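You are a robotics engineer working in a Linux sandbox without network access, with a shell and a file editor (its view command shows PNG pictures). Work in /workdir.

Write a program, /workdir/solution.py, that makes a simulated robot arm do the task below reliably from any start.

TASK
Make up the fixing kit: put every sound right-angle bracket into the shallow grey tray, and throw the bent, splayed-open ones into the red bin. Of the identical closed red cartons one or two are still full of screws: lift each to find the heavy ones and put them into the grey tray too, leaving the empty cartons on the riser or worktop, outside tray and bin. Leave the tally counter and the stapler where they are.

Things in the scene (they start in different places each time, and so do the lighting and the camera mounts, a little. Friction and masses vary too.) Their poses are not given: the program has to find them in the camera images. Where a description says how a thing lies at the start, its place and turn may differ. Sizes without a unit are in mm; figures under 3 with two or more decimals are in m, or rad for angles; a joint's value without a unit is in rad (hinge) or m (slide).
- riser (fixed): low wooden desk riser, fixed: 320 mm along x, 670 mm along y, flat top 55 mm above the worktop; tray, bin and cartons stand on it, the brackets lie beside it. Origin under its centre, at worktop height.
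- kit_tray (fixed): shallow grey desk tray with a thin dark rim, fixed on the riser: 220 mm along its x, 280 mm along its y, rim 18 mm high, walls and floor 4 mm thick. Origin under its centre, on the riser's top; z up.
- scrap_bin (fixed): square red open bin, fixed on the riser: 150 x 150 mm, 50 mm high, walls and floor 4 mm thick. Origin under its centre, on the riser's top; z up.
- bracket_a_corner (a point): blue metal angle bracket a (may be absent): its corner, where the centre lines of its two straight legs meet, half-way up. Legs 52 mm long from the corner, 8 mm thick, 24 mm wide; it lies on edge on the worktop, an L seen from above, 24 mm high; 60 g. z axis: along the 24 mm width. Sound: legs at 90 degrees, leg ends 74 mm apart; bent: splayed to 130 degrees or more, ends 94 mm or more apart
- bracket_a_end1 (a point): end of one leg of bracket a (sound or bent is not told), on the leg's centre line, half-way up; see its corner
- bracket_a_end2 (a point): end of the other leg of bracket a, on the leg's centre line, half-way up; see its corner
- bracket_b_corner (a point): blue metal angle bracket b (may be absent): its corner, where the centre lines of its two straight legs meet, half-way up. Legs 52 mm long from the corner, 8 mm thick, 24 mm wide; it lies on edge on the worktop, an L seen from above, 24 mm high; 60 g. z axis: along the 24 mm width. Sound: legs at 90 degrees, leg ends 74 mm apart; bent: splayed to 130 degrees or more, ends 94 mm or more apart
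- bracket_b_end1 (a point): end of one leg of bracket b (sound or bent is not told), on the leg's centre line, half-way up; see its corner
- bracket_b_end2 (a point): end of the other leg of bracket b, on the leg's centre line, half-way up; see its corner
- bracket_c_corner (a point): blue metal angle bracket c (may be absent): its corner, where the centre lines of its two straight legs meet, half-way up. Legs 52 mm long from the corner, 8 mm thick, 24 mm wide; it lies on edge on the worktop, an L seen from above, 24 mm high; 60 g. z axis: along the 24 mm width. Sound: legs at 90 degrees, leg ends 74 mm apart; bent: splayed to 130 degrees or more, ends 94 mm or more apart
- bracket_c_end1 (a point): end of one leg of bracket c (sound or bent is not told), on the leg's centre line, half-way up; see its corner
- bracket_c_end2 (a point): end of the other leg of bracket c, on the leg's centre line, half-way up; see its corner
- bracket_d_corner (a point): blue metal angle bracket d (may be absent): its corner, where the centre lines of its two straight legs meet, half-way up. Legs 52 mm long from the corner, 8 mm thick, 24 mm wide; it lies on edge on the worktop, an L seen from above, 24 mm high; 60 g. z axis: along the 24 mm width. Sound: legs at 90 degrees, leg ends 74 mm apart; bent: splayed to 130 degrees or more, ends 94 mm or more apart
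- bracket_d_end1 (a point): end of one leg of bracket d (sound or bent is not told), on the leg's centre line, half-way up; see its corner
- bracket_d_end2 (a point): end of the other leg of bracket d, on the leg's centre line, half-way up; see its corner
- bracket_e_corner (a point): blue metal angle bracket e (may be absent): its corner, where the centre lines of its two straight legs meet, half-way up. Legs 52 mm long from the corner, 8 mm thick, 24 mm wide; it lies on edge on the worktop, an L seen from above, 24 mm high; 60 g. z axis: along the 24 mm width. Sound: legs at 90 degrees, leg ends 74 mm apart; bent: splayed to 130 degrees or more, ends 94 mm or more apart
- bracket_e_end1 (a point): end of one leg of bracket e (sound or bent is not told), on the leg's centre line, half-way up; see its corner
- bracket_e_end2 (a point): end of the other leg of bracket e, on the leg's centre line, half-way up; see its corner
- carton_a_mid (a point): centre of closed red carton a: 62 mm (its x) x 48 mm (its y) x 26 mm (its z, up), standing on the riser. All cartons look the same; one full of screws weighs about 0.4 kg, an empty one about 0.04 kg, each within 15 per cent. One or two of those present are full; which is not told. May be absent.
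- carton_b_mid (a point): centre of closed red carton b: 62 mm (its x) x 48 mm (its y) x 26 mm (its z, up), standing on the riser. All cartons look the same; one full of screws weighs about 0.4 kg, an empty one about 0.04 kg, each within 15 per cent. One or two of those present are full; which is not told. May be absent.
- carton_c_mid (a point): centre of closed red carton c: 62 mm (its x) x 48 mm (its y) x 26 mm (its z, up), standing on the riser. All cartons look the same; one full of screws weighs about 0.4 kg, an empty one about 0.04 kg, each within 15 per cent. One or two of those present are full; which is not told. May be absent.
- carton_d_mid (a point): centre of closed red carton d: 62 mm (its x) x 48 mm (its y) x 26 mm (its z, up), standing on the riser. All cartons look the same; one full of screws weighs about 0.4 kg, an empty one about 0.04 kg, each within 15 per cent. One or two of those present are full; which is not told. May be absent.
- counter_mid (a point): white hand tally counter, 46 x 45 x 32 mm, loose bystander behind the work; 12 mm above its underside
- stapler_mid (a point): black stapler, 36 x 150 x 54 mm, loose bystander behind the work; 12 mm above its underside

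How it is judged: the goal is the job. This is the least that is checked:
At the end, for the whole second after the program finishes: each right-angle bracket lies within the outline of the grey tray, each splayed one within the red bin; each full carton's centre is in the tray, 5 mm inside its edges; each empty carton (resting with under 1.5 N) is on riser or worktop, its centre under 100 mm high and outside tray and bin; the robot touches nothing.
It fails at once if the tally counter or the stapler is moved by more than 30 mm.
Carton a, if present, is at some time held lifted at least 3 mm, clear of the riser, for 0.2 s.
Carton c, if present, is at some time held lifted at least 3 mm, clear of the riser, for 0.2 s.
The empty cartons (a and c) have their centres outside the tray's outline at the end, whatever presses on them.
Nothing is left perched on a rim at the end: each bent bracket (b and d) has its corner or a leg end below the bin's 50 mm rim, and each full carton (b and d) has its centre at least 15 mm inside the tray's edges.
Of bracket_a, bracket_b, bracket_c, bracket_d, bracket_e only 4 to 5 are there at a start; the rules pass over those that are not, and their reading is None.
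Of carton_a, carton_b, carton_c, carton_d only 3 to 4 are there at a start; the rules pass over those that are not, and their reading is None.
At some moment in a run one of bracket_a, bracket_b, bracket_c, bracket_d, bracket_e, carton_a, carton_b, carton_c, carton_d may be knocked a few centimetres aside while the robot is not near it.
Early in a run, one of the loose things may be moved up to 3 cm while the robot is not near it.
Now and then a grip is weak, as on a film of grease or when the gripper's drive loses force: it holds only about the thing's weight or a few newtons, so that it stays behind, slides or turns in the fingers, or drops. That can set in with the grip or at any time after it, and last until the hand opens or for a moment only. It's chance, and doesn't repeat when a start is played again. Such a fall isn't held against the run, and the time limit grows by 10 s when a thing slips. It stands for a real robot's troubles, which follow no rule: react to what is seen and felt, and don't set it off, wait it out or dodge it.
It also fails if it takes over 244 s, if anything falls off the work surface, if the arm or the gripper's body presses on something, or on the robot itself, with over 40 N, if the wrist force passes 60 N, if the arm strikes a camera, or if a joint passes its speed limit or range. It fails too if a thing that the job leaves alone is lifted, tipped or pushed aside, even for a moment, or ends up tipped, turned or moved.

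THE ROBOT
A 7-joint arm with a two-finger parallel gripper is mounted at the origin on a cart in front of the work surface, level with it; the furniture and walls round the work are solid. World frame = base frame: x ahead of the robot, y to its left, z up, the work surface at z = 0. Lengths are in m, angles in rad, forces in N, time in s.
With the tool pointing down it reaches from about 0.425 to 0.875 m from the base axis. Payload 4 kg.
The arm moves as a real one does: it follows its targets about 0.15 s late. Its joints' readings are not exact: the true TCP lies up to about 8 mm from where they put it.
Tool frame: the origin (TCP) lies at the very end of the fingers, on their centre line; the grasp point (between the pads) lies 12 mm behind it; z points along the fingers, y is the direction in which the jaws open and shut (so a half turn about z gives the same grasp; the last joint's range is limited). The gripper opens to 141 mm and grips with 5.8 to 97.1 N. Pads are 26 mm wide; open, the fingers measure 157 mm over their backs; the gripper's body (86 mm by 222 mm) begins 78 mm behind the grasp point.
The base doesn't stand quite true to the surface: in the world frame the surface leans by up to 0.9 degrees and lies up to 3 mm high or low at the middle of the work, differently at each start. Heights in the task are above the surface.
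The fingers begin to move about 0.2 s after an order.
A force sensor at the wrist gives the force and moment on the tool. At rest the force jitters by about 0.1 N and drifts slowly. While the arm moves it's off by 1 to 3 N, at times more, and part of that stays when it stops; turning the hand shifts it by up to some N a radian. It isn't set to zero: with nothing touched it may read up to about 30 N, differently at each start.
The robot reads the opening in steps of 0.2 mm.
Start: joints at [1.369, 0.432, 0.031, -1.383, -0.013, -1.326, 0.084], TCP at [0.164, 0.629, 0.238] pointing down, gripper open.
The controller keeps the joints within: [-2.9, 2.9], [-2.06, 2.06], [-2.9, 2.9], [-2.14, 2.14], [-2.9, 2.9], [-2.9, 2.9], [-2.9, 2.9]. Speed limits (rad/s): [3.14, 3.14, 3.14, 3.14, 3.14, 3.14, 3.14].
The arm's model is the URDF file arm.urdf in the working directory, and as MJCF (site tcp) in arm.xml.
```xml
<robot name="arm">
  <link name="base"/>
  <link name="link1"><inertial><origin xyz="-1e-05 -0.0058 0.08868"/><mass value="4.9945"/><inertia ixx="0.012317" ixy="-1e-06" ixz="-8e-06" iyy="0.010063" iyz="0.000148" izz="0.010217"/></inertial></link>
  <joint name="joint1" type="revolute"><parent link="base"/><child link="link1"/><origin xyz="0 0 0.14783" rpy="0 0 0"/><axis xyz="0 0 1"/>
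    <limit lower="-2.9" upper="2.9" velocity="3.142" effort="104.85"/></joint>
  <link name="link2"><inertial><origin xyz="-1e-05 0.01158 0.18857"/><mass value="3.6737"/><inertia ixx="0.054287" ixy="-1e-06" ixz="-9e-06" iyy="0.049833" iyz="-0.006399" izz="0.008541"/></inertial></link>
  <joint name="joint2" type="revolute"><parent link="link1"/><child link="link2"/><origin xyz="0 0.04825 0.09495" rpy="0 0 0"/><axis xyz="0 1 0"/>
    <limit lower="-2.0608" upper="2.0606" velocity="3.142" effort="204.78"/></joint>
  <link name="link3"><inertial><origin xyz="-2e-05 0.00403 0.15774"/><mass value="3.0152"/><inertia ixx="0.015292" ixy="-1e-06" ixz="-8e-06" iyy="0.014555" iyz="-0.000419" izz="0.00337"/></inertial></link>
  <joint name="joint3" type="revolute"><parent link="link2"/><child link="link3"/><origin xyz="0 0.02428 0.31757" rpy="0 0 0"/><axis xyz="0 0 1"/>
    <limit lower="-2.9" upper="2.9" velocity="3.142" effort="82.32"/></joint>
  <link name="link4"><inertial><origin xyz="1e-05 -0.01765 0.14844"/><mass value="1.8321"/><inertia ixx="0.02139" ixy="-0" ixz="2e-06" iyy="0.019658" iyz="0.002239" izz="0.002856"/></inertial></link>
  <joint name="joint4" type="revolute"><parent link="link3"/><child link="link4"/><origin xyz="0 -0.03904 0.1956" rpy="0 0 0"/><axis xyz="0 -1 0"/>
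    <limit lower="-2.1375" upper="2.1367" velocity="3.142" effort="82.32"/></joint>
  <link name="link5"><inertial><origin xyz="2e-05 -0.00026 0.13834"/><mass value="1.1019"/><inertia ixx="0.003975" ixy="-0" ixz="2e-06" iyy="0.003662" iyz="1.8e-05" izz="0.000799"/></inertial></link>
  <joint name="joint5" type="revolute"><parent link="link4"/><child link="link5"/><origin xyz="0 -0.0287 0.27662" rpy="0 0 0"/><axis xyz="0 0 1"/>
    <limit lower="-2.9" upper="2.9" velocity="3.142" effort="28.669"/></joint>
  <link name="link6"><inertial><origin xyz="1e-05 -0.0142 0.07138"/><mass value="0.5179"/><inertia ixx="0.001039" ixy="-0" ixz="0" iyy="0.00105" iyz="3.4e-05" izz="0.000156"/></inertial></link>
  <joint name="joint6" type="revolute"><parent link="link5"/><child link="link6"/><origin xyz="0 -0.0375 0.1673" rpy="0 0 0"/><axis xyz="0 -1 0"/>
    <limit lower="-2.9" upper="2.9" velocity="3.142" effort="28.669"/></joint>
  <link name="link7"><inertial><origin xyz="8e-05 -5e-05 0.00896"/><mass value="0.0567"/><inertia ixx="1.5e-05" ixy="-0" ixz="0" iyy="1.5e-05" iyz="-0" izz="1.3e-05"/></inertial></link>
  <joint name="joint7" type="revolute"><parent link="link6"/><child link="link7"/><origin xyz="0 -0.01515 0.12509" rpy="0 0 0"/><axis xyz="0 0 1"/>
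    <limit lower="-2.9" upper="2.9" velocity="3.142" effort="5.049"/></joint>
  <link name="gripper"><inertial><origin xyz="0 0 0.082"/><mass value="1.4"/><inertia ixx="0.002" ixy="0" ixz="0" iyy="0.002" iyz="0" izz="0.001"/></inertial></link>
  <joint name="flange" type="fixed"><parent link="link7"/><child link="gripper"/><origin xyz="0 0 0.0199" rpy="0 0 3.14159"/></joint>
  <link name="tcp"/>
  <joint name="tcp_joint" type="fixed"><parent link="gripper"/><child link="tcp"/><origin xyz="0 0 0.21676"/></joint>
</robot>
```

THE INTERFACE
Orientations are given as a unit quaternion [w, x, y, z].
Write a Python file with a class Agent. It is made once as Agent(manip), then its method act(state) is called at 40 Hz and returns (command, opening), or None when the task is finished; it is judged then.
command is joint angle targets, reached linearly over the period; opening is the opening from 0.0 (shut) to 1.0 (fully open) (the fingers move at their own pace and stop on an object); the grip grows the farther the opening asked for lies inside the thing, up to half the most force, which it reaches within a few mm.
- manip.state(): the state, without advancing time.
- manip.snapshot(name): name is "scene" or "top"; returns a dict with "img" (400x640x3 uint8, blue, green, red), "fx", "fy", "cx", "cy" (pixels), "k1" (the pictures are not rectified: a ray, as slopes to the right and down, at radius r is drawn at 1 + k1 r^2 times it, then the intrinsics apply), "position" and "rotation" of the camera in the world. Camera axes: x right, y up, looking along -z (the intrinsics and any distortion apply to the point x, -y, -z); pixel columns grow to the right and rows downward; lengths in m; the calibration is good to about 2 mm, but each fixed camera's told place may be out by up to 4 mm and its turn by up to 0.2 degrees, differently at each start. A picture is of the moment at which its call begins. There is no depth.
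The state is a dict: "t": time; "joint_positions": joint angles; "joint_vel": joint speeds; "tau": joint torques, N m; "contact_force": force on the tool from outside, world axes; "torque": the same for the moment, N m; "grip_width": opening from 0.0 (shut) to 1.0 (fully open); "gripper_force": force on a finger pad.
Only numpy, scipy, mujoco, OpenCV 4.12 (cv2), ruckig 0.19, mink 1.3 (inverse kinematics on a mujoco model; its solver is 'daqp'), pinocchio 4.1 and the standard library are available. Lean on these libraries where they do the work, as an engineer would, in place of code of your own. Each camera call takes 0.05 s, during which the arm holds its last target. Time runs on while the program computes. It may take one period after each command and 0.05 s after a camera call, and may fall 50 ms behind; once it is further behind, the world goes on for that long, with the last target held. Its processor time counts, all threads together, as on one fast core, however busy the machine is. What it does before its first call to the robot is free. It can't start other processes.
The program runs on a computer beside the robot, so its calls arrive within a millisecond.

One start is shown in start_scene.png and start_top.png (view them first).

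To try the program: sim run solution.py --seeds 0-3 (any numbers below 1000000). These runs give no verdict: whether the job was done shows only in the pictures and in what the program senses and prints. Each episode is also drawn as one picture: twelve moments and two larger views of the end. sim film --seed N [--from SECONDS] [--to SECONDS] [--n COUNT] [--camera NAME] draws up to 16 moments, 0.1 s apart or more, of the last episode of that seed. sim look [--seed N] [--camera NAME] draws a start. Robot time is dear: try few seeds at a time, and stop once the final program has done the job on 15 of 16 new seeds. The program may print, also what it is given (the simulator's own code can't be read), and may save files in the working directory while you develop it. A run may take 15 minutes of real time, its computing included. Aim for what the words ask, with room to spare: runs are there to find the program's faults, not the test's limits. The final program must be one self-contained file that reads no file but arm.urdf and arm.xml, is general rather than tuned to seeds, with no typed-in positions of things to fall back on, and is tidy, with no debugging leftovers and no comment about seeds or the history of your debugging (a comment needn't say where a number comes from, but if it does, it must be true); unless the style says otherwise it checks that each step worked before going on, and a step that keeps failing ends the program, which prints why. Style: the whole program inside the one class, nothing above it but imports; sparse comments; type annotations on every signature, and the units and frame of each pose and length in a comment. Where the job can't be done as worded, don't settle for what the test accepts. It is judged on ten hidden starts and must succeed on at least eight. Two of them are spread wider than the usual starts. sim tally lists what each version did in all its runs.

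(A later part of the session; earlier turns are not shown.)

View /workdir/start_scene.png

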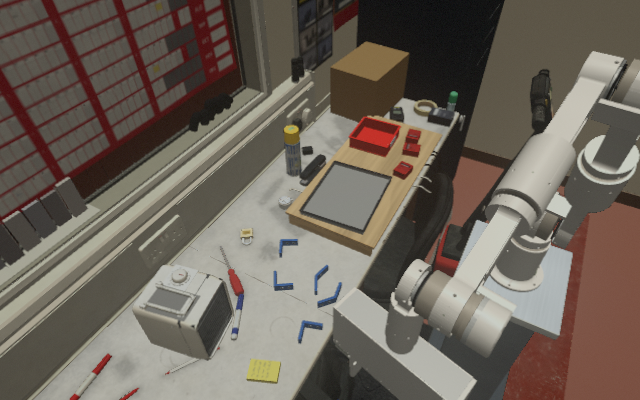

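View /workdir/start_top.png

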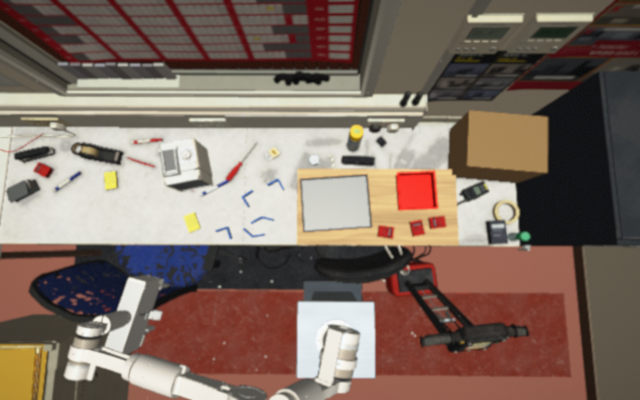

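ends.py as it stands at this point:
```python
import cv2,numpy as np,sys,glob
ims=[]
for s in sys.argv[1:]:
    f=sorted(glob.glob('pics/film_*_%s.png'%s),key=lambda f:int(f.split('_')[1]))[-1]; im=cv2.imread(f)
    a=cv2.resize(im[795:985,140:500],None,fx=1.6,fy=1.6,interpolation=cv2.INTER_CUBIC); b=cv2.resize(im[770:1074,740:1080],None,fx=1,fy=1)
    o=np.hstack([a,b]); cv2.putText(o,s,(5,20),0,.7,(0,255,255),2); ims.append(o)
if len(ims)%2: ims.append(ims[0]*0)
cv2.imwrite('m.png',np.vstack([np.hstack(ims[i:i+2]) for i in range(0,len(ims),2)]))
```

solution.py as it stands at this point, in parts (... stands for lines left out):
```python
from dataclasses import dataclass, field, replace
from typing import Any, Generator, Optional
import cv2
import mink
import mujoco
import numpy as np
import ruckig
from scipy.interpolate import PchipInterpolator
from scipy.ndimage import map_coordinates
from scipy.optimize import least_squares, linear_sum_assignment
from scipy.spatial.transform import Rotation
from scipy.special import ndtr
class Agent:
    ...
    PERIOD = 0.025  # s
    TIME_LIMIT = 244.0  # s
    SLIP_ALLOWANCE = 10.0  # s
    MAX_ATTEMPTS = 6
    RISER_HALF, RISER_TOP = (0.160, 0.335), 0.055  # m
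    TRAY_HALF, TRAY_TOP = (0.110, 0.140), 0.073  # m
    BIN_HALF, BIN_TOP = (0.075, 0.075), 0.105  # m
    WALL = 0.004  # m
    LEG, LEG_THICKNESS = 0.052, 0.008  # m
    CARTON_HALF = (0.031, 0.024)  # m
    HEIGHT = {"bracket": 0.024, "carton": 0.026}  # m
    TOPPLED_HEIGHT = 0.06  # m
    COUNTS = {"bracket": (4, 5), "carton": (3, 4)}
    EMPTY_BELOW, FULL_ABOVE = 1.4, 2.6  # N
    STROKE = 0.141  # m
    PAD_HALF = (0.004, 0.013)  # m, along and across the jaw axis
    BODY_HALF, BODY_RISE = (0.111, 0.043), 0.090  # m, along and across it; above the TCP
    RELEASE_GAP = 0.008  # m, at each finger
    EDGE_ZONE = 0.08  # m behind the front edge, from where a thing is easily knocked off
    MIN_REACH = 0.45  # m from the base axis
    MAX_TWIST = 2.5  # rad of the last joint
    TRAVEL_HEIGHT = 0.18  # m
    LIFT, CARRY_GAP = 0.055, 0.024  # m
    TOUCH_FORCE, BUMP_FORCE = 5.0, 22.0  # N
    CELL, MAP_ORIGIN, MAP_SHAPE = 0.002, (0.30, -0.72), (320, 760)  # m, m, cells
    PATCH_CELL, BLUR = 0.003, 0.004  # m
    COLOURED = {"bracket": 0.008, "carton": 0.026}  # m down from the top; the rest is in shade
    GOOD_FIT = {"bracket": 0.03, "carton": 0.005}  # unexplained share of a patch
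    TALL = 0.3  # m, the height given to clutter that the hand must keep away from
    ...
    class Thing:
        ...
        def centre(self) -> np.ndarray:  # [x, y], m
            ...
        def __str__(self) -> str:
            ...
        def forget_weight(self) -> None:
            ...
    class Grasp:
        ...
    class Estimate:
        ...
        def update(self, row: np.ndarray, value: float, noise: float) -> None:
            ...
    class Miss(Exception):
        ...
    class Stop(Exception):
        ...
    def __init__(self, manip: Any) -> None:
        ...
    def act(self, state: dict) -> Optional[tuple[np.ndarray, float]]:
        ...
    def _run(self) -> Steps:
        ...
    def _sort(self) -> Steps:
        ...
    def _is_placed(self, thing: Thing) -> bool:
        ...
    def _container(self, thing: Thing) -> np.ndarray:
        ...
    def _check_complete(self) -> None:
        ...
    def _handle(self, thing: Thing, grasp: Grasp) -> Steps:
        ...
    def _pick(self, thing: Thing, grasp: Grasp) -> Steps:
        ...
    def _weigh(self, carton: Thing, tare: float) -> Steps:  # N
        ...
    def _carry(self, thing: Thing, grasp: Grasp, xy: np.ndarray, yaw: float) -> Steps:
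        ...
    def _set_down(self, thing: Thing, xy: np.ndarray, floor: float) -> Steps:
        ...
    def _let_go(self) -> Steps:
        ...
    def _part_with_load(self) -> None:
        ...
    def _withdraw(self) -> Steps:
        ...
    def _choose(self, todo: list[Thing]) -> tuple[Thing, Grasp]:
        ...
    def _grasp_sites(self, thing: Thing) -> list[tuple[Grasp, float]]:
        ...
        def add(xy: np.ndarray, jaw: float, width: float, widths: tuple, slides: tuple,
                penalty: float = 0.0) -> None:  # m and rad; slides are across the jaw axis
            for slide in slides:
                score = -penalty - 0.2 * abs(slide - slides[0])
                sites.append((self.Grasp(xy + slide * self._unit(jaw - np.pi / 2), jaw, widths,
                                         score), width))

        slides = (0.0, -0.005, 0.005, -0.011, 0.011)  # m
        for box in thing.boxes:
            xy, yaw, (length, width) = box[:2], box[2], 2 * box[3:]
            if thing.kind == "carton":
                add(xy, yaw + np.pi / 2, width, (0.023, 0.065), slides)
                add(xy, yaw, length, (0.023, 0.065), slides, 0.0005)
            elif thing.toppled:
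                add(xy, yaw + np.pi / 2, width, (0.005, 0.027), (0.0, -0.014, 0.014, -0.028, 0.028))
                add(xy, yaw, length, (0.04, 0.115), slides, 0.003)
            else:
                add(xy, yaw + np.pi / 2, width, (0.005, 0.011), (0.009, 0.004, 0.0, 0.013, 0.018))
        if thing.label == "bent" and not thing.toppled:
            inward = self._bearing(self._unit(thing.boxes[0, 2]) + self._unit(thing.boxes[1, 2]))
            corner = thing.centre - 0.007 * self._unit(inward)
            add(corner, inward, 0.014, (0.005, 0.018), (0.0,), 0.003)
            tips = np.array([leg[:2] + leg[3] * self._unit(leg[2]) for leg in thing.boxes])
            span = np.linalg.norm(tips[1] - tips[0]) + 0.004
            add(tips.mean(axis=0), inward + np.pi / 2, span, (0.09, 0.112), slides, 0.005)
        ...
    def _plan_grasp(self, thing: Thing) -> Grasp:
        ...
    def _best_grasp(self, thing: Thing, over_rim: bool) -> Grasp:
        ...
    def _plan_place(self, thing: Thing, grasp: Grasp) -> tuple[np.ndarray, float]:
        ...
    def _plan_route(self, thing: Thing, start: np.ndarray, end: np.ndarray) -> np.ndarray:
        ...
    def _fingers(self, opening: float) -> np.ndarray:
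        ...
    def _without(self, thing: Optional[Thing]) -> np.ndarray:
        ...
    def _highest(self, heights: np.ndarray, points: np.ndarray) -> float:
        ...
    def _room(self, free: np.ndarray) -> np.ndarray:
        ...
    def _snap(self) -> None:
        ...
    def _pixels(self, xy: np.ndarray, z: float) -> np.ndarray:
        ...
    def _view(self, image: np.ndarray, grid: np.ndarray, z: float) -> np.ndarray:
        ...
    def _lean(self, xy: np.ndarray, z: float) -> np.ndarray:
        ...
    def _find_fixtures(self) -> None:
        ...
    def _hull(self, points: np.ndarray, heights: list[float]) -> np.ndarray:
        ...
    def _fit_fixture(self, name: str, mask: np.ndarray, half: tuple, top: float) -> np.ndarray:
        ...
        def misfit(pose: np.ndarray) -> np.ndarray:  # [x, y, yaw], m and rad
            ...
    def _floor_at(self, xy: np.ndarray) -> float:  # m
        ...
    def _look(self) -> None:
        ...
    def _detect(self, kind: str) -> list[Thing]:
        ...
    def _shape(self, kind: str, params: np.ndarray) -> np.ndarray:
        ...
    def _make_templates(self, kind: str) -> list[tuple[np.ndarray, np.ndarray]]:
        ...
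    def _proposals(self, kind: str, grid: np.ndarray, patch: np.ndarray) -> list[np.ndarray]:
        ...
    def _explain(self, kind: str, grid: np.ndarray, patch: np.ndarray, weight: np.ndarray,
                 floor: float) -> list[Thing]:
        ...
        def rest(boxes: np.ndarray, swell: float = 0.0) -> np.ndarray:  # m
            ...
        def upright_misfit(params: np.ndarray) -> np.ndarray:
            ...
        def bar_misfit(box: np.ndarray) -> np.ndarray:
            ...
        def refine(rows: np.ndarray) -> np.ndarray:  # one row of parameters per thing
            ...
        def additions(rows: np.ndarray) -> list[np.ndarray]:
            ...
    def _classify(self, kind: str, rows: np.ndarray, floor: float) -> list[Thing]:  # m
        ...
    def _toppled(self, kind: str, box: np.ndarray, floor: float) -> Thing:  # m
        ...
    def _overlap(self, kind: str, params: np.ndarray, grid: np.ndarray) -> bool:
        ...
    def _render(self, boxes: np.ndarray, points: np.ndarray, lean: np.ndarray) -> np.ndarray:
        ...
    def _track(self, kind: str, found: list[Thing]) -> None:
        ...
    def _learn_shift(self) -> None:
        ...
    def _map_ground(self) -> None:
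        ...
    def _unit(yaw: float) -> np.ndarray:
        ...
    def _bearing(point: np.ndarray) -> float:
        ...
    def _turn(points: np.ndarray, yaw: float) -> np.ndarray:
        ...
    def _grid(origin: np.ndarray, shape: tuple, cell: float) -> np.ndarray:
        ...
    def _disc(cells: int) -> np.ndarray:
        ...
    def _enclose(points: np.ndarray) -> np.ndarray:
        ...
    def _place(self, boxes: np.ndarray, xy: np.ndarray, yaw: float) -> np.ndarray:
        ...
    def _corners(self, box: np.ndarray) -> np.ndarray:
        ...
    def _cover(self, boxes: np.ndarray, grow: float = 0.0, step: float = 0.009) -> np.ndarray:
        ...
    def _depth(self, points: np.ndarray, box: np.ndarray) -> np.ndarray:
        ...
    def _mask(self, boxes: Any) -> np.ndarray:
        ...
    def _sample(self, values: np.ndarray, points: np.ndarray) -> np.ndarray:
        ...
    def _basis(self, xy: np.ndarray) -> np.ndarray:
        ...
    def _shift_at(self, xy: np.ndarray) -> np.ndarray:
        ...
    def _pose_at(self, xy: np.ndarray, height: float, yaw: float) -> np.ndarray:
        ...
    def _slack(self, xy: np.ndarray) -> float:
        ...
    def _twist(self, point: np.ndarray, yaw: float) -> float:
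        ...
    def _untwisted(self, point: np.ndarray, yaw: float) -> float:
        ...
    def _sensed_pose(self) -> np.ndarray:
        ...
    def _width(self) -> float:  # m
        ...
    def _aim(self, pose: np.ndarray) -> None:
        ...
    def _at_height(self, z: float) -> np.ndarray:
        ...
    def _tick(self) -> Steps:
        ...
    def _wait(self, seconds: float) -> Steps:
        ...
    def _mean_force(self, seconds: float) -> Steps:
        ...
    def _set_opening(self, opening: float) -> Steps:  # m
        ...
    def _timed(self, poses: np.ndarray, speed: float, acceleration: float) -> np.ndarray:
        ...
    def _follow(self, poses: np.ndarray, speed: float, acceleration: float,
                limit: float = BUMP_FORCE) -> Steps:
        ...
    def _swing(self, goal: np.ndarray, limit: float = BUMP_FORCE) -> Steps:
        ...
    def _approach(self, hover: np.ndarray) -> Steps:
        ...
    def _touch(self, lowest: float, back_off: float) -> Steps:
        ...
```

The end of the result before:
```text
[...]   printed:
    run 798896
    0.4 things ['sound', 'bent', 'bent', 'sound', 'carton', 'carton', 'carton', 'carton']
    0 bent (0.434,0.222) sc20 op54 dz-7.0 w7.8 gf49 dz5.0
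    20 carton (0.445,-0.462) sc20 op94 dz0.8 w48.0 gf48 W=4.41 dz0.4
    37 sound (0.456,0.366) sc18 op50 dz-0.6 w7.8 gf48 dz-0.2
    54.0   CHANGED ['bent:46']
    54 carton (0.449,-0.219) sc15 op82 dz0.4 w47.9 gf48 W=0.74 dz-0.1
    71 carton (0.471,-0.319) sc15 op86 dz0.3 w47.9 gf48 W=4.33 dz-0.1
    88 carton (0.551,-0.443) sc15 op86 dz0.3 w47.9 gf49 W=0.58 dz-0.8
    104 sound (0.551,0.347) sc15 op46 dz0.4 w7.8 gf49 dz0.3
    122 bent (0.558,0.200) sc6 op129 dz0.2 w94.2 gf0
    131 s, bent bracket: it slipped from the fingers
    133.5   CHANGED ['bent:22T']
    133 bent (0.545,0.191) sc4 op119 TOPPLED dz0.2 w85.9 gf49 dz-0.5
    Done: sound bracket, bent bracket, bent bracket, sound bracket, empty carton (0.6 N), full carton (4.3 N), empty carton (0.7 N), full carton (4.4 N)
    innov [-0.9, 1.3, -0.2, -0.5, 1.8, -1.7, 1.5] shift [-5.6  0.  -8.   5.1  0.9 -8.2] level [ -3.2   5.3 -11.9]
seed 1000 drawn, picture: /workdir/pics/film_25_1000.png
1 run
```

```bash
cd /workdir; sed -i 's/span, (0.09, 0.112), slides, 0.005)/span, (0.09, 0.112), slides[:3], 0.006)/' solution.py; awk 'length>100' solution.py; md5sum solution.py; sim run solution.py --seeds 2000-2003; sim run solution.py --seeds 2004-2007; python3 ends.py 2000 2001 2002 2003 2004 2005 2006 2007
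```

View /workdir/m.png

```text
6251ec6b9ac595acd630bf7edb6987ce  solution.py
seed 2000: ran (162.86 s, 6.31 s of it while the program computed)
  peaks (forces smoothed over 0.04 s; joint_speed as a share of its limit): {'wrist_N': 15.86, 'joint_speed': 0.54}
  printed:
    Done: sound bracket, bent bracket, sound bracket, sound bracket, bent bracket, empty carton (0.7 N), full carton (3.8 N), full carton (4.3 N), empty carton (0.5 N)
seed 2001: ran (143.88 s, 4.96 s of it while the program computed)
  peaks (forces smoothed over 0.04 s; joint_speed as a share of its limit): {'wrist_N': 15.41, 'joint_speed': 0.5}
  printed:
    Done: bent bracket, sound bracket, bent bracket, sound bracket, full carton (4.5 N), empty carton (0.7 N), full carton (3.5 N), empty carton (0.5 N)
seed 2002: ran (158.92 s, 6.05 s of it while the program computed)
  peaks (forces smoothed over 0.04 s; joint_speed as a share of its limit): {'wrist_N': 15.62, 'joint_speed': 0.53}
  printed:
    Done: bent bracket, sound bracket, sound bracket, bent bracket, sound bracket, full carton (4.3 N), empty carton (0.4 N), empty carton (0.5 N), full carton (3.8 N)
seed 2003: ran (124.15 s, 3.85 s of it while the program computed)
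  peaks (forces smoothed over 0.04 s; joint_speed as a share of its limit): {'wrist_N': 14.29, 'joint_speed': 0.49}
  printed:
    Done: sound bracket, bent bracket, bent bracket, sound bracket, full carton (4.4 N), empty carton (0.6 N), full carton (3.8 N)
seed 2000 drawn, picture: /workdir/pics/film_29_2000.png
seed 2001 drawn, picture: /workdir/pics/film_29_2001.png
seed 2002 drawn, picture: /workdir/pics/film_29_2002.png
seed 2003 drawn, picture: /workdir/pics/film_29_2003.png
4 run
seed 2004: ran (141.82 s, 4.97 s of it while the program computed)
  peaks (forces smoothed over 0.04 s; joint_speed as a share of its limit): {'wrist_N': 15.78, 'joint_speed': 0.55}
  printed:
    Done: bent bracket, sound bracket, sound bracket, sound bracket, bent bracket, full carton (3.9 N), full carton (4.2 N), empty carton (0.7 N)
seed 2005: ran (164.96 s, 6.06 s of it while the program computed)
  peaks (forces smoothed over 0.04 s; joint_speed as a share of its limit): {'wrist_N': 16.02, 'joint_speed': 0.52}
  printed:
    Done: sound bracket, sound bracket, bent bracket, bent bracket, sound bracket, full carton (3.7 N), empty carton (0.6 N), full carton (3.6 N), empty carton (0.6 N)
seed 2006: ran (146.0 s, 5.83 s of it while the program computed)
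  peaks (forces smoothed over 0.04 s; joint_speed as a share of its limit): {'wrist_N': 12.55, 'joint_speed': 0.51}
  printed:
    Done: bent bracket, sound bracket, sound bracket, bent bracket, sound bracket, empty carton (0.6 N), full carton (3.8 N), full carton (3.8 N)
seed 2007: ran (137.82 s, 3.97 s of it while the program computed)
  peaks (forces smoothed over 0.04 s; joint_speed as a share of its limit): {'wrist_N': 22.18, 'joint_speed': 0.55}
  printed:
    115 s, sound bracket: the hand bumped into something
    Done: sound bracket, bent bracket, bent bracket, sound bracket, empty carton (0.5 N), full carton (4.2 N), full carton (4.7 N)
seed 2004 drawn, picture: /workdir/pics/film_33_2004.png
seed 2005 drawn, picture: /workdir/pics/film_33_2005.png
seed 2006 drawn, picture: /workdir/pics/film_33_2006.png
seed 2007 drawn, picture: /workdir/pics/film_33_2007.png
4 run
```

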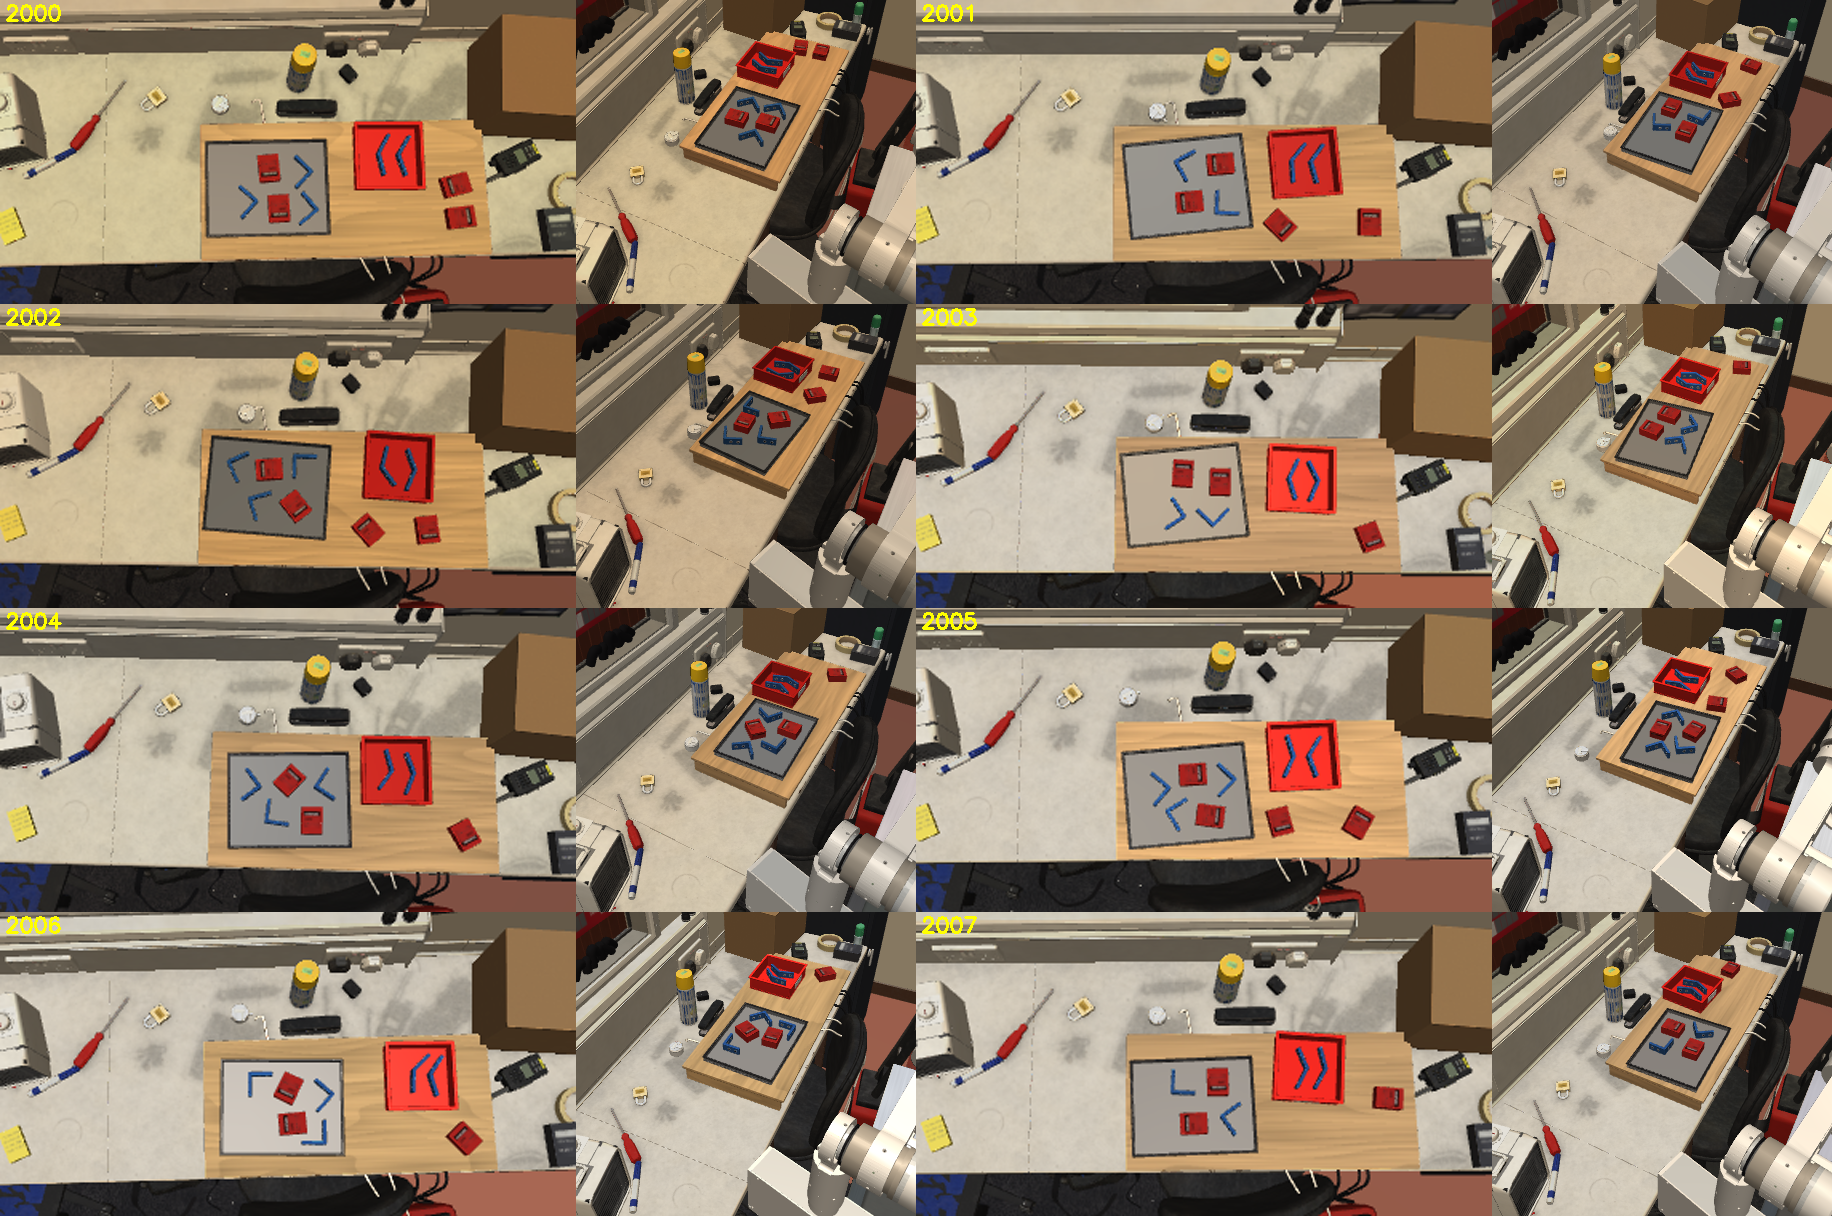

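```bash
cd /workdir; f=$(sim film --seed 2007 --from 108 --to 118.5 --n 16 --camera scene | awk '{print $2}'); cp $f p.png; sim tally | tail -1
```

View /workdir/p.png

```text
version 10, solution.py as it stands: 8 runs, on seeds 2000-2007; peak wrist force 22 N, highest fall 2 mm, largest shift of a thing to be left alone 0 mm
```

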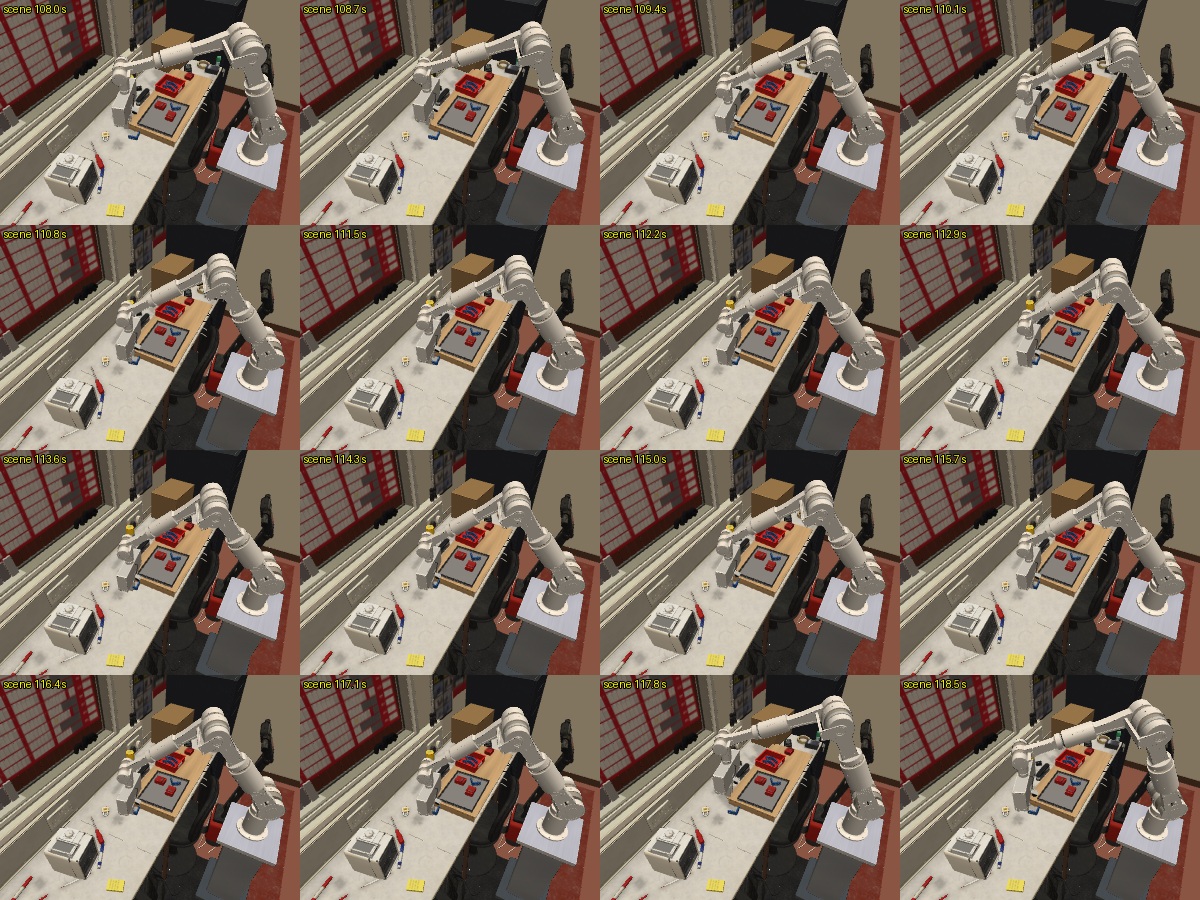

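```bash
cd /workdir; sim run solution.py --seeds 2008-2011; sim run solution.py --seeds 2012-2015; python3 ends.py 2008 2009 2010 2011 2012 2013 2014 2015; sim tally | tail -1
```

View /workdir/m.png

```text
seed 2008: ran (124.75 s, 3.85 s of it while the program computed)
  peaks (forces smoothed over 0.04 s; joint_speed as a share of its limit): {'wrist_N': 15.54, 'joint_speed': 0.48}
  printed:
    Done: sound bracket, bent bracket, bent bracket, sound bracket, empty carton (0.6 N), full carton (3.6 N), empty carton (0.8 N)
seed 2009: ran (144.28 s, 5.41 s of it while the program computed)
  peaks (forces smoothed over 0.04 s; joint_speed as a share of its limit): {'wrist_N': 16.71, 'joint_speed': 0.5}
  printed:
    Done: sound bracket, bent bracket, sound bracket, sound bracket, full carton (4.1 N), empty carton (0.7 N), full carton (4.4 N), empty carton (0.8 N)
seed 2010: ran (144.39 s, 4.84 s of it while the program computed)
  peaks (forces smoothed over 0.04 s; joint_speed as a share of its limit): {'wrist_N': 19.17, 'joint_speed': 0.5}
  printed:
    Done: bent bracket, sound bracket, bent bracket, sound bracket, full carton (4.4 N), empty carton (0.7 N), full carton (3.9 N), empty carton (0.6 N)
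seed 2011: ran (141.0 s, 4.7 s of it while the program computed)
  peaks (forces smoothed over 0.04 s; joint_speed as a share of its limit): {'wrist_N': 18.1, 'joint_speed': 0.49}
  printed:
    Done: sound bracket, sound bracket, bent bracket, sound bracket, bent bracket, empty carton (0.4 N), full carton (4.5 N), full carton (3.6 N)
seed 2008 drawn, picture: /workdir/pics/film_37_2008.png
seed 2009 drawn, picture: /workdir/pics/film_37_2009.png
seed 2010 drawn, picture: /workdir/pics/film_37_2010.png
seed 2011 drawn, picture: /workdir/pics/film_37_2011.png
4 run
seed 2012: ran (123.52 s, 5.04 s of it while the program computed)
  peaks (forces smoothed over 0.04 s; joint_speed as a share of its limit): {'wrist_N': 14.84, 'joint_speed': 0.49}
  printed:
    Done: bent bracket, bent bracket, sound bracket, sound bracket, empty carton (0.7 N), full carton (3.9 N), empty carton (0.5 N)
seed 2013: ran (140.22 s, 5.0 s of it while the program computed)
  peaks (forces smoothed over 0.04 s; joint_speed as a share of its limit): {'wrist_N': 16.17, 'joint_speed': 0.54}
  printed:
    Stopped: a carton can't be seen; the 3 in view are in place
seed 2014: ran (142.55 s, 4.62 s of it while the program computed)
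  peaks (forces smoothed over 0.04 s; joint_speed as a share of its limit): {'wrist_N': 14.7, 'joint_speed': 0.55}
  printed:
    Done: bent bracket, bent bracket, sound bracket, sound bracket, full carton (3.7 N), empty carton (0.6 N), full carton (3.9 N), empty carton (0.7 N)
seed 2015: ran (125.51 s, 3.71 s of it while the program computed)
  peaks (forces smoothed over 0.04 s; joint_speed as a share of its limit): {'wrist_N': 14.0, 'joint_speed': 0.49}
  printed:
    Done: sound bracket, bent bracket, bent bracket, sound bracket, full carton (4.3 N), empty carton (0.6 N), full carton (4.1 N)
seed 2012 drawn, picture: /workdir/pics/film_41_2012.png
seed 2013 drawn, picture: /workdir/pics/film_41_2013.png
seed 2014 drawn, picture: /workdir/pics/film_41_2014.png
seed 2015 drawn, picture: /workdir/pics/film_41_2015.png
4 run
version 10, solution.py as it stands: 16 runs, on seeds 2000-2015; peak wrist force 22 N, highest fall 18 mm, largest shift of a thing to be left alone 0 mm
```

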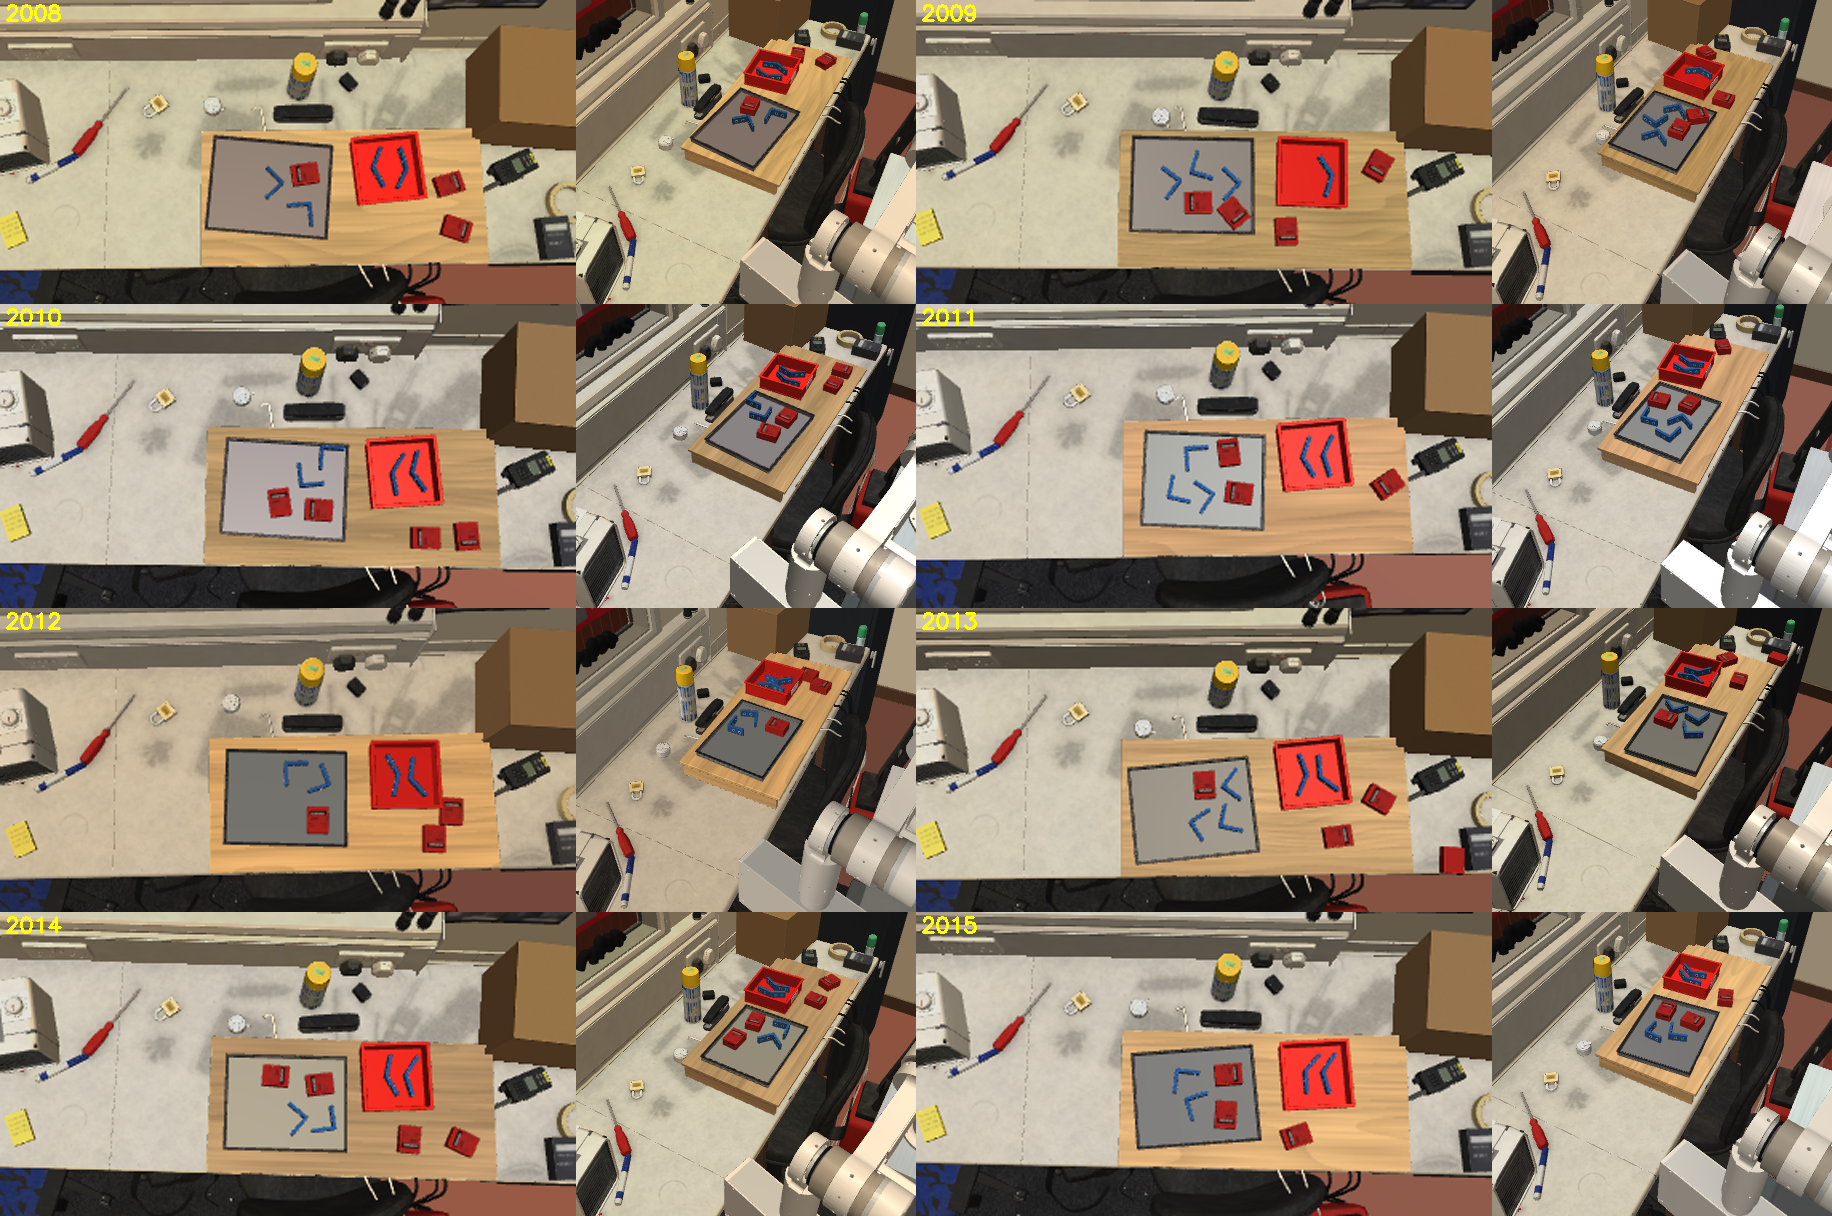

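```bash
cd /workdir; f=$(sim film --seed 2013 --from 0 --to 60 --n 16 --camera top | awk '{print $2}'); python3 - $f <<'E'
import cv2,numpy as np,sys
a=cv2.imread(sys.argv[1])
z=[cv2.resize(cv2.imread('pics/film_%s.png'%s)[850:970,260:440],None,fx=3.333,fy=3.333,interpolation=cv2.INTER_CUBIC)[:,:600] for s in('37_2009','37_2010')]
cv2.imwrite('p.png',np.vstack([a[:,:1200],np.hstack(z)]))
E
md5sum solution.py; grep -nE "seed|debug|TODO|lambda" solution.py; python3 - <<'E'
import ast
t=ast.parse(open('/workdir/solution.py').read())
print([type(n).__name__ for n in t.body if not isinstance(n,(ast.Import,ast.ImportFrom))],[f.name for f in ast.walk(t) if isinstance(f,ast.FunctionDef) and (f.returns is None or any(a.annotation is None and a.arg!='self' for a in f.args.args))])
E
```

View /workdir/p.png

```text
6251ec6b9ac595acd630bf7edb6987ce  solution.py
['ClassDef'] []
```

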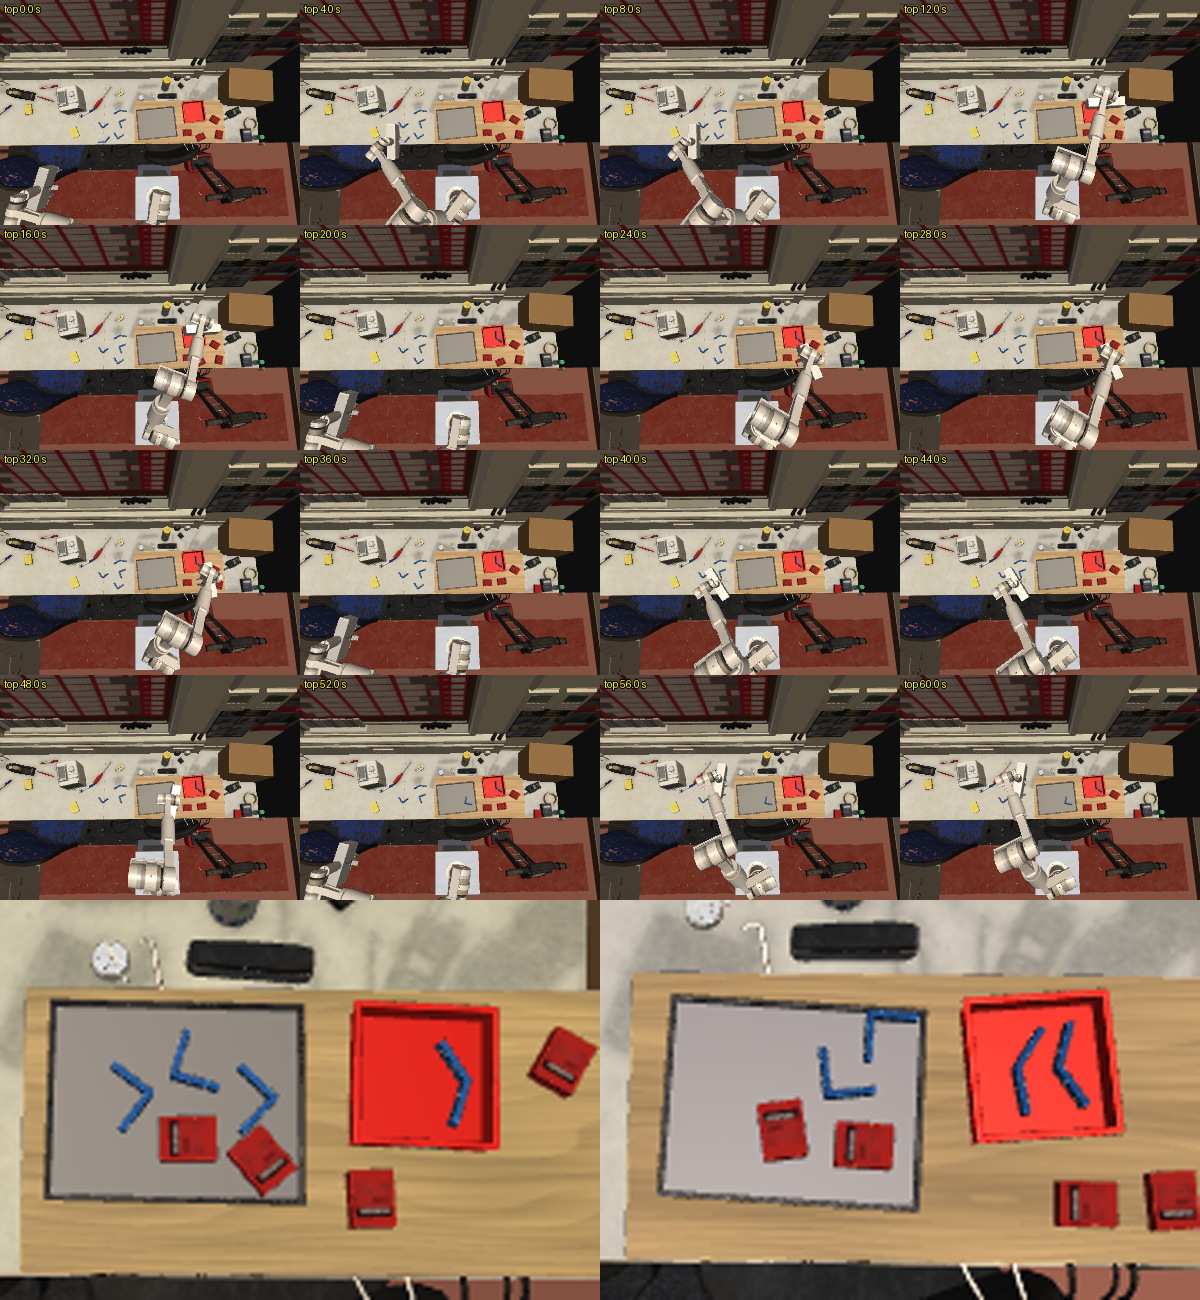

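```bash
cd /workdir; f=$(sim film --seed 2013 --from 29.5 --to 37 --n 16 --camera top | awk '{print $2}'); python3 - $f <<'E'
import cv2,numpy as np,sys
a=cv2.imread(sys.argv[1])
cv2.imwrite('p.png',np.vstack([np.hstack([cv2.resize(a[225*r+70:225*r+190,300*c+110:300*c+270],None,fx=2.5,fy=2.5,interpolation=cv2.INTER_CUBIC) for c in range(4)]) for r in range(4)]))
E
mkdir -p dev; mv *.pkl o*.png r?.png g.png m.png o.txt data runs looks dev/ 2>/dev/null; for f in *.py; do [ $f = solution.py ] || mv $f dev/; done; rm -rf __pycache__; ls
```

View /workdir/p.png

```text
arm.urdf
arm.xml
dev
p.png
pics
solution.py
start_scene.png
start_top.png
```

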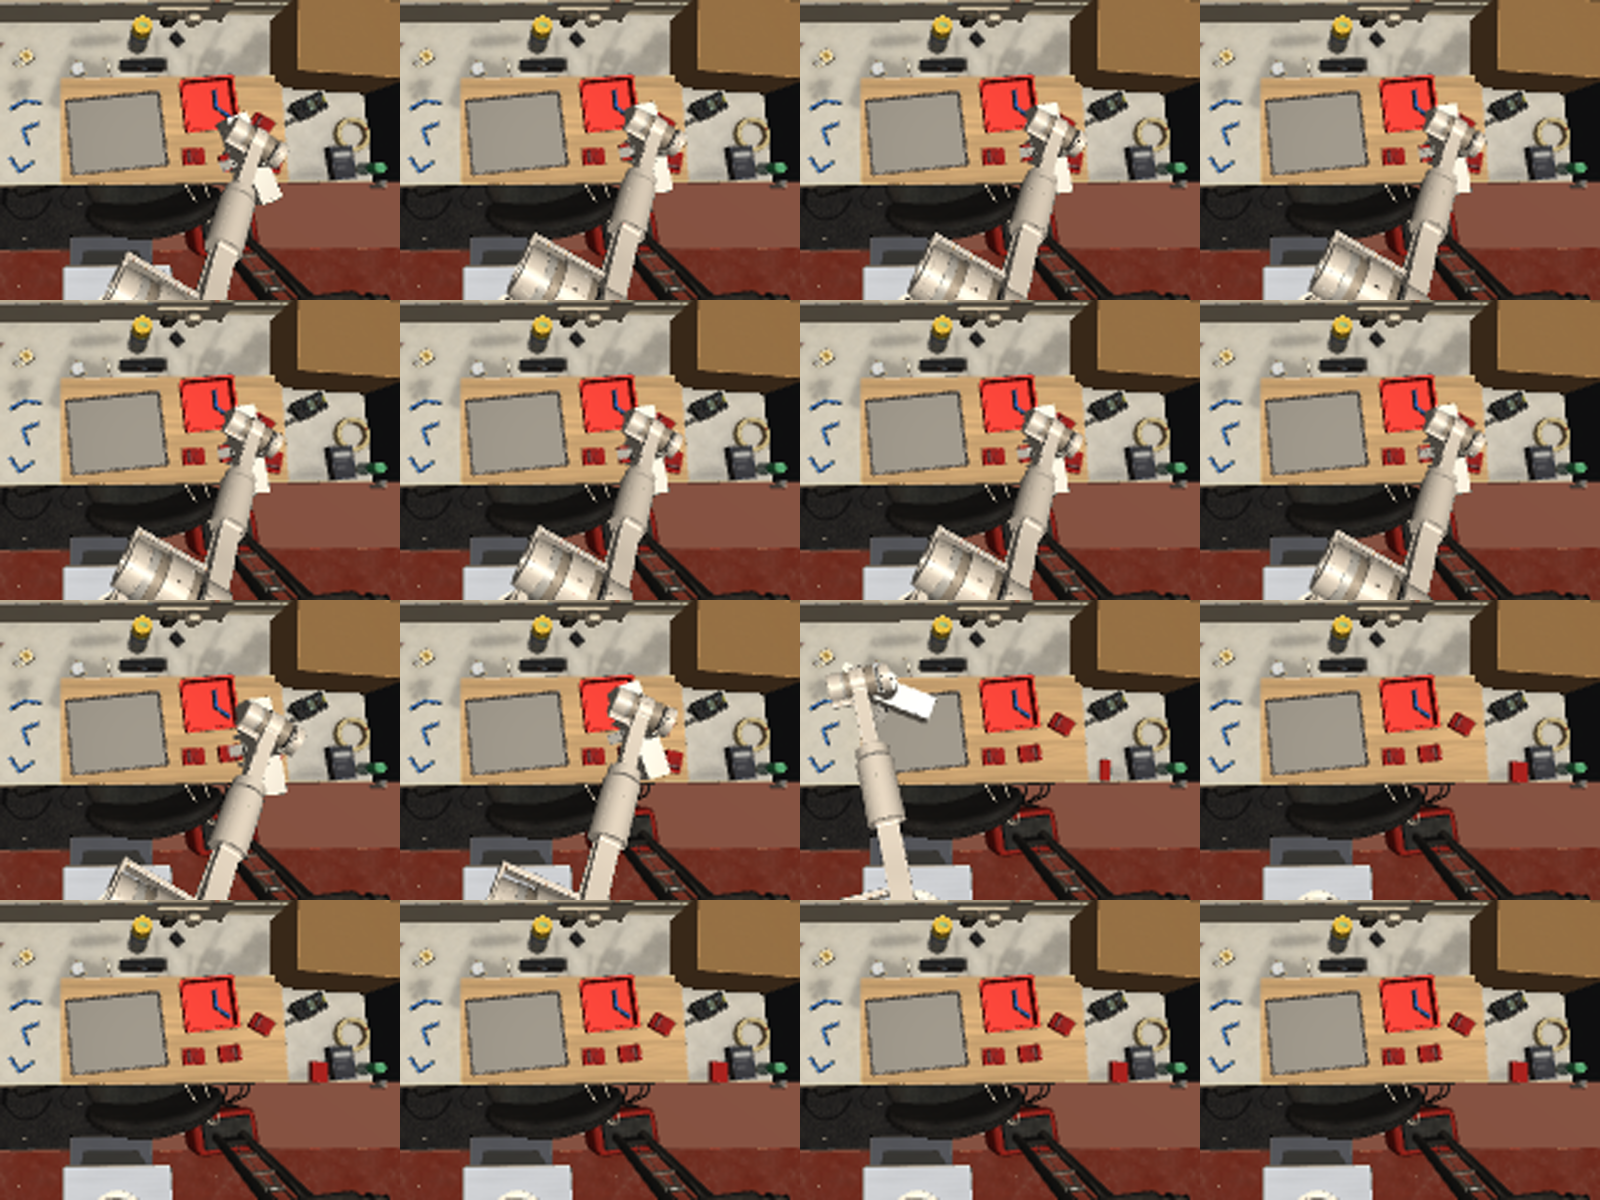

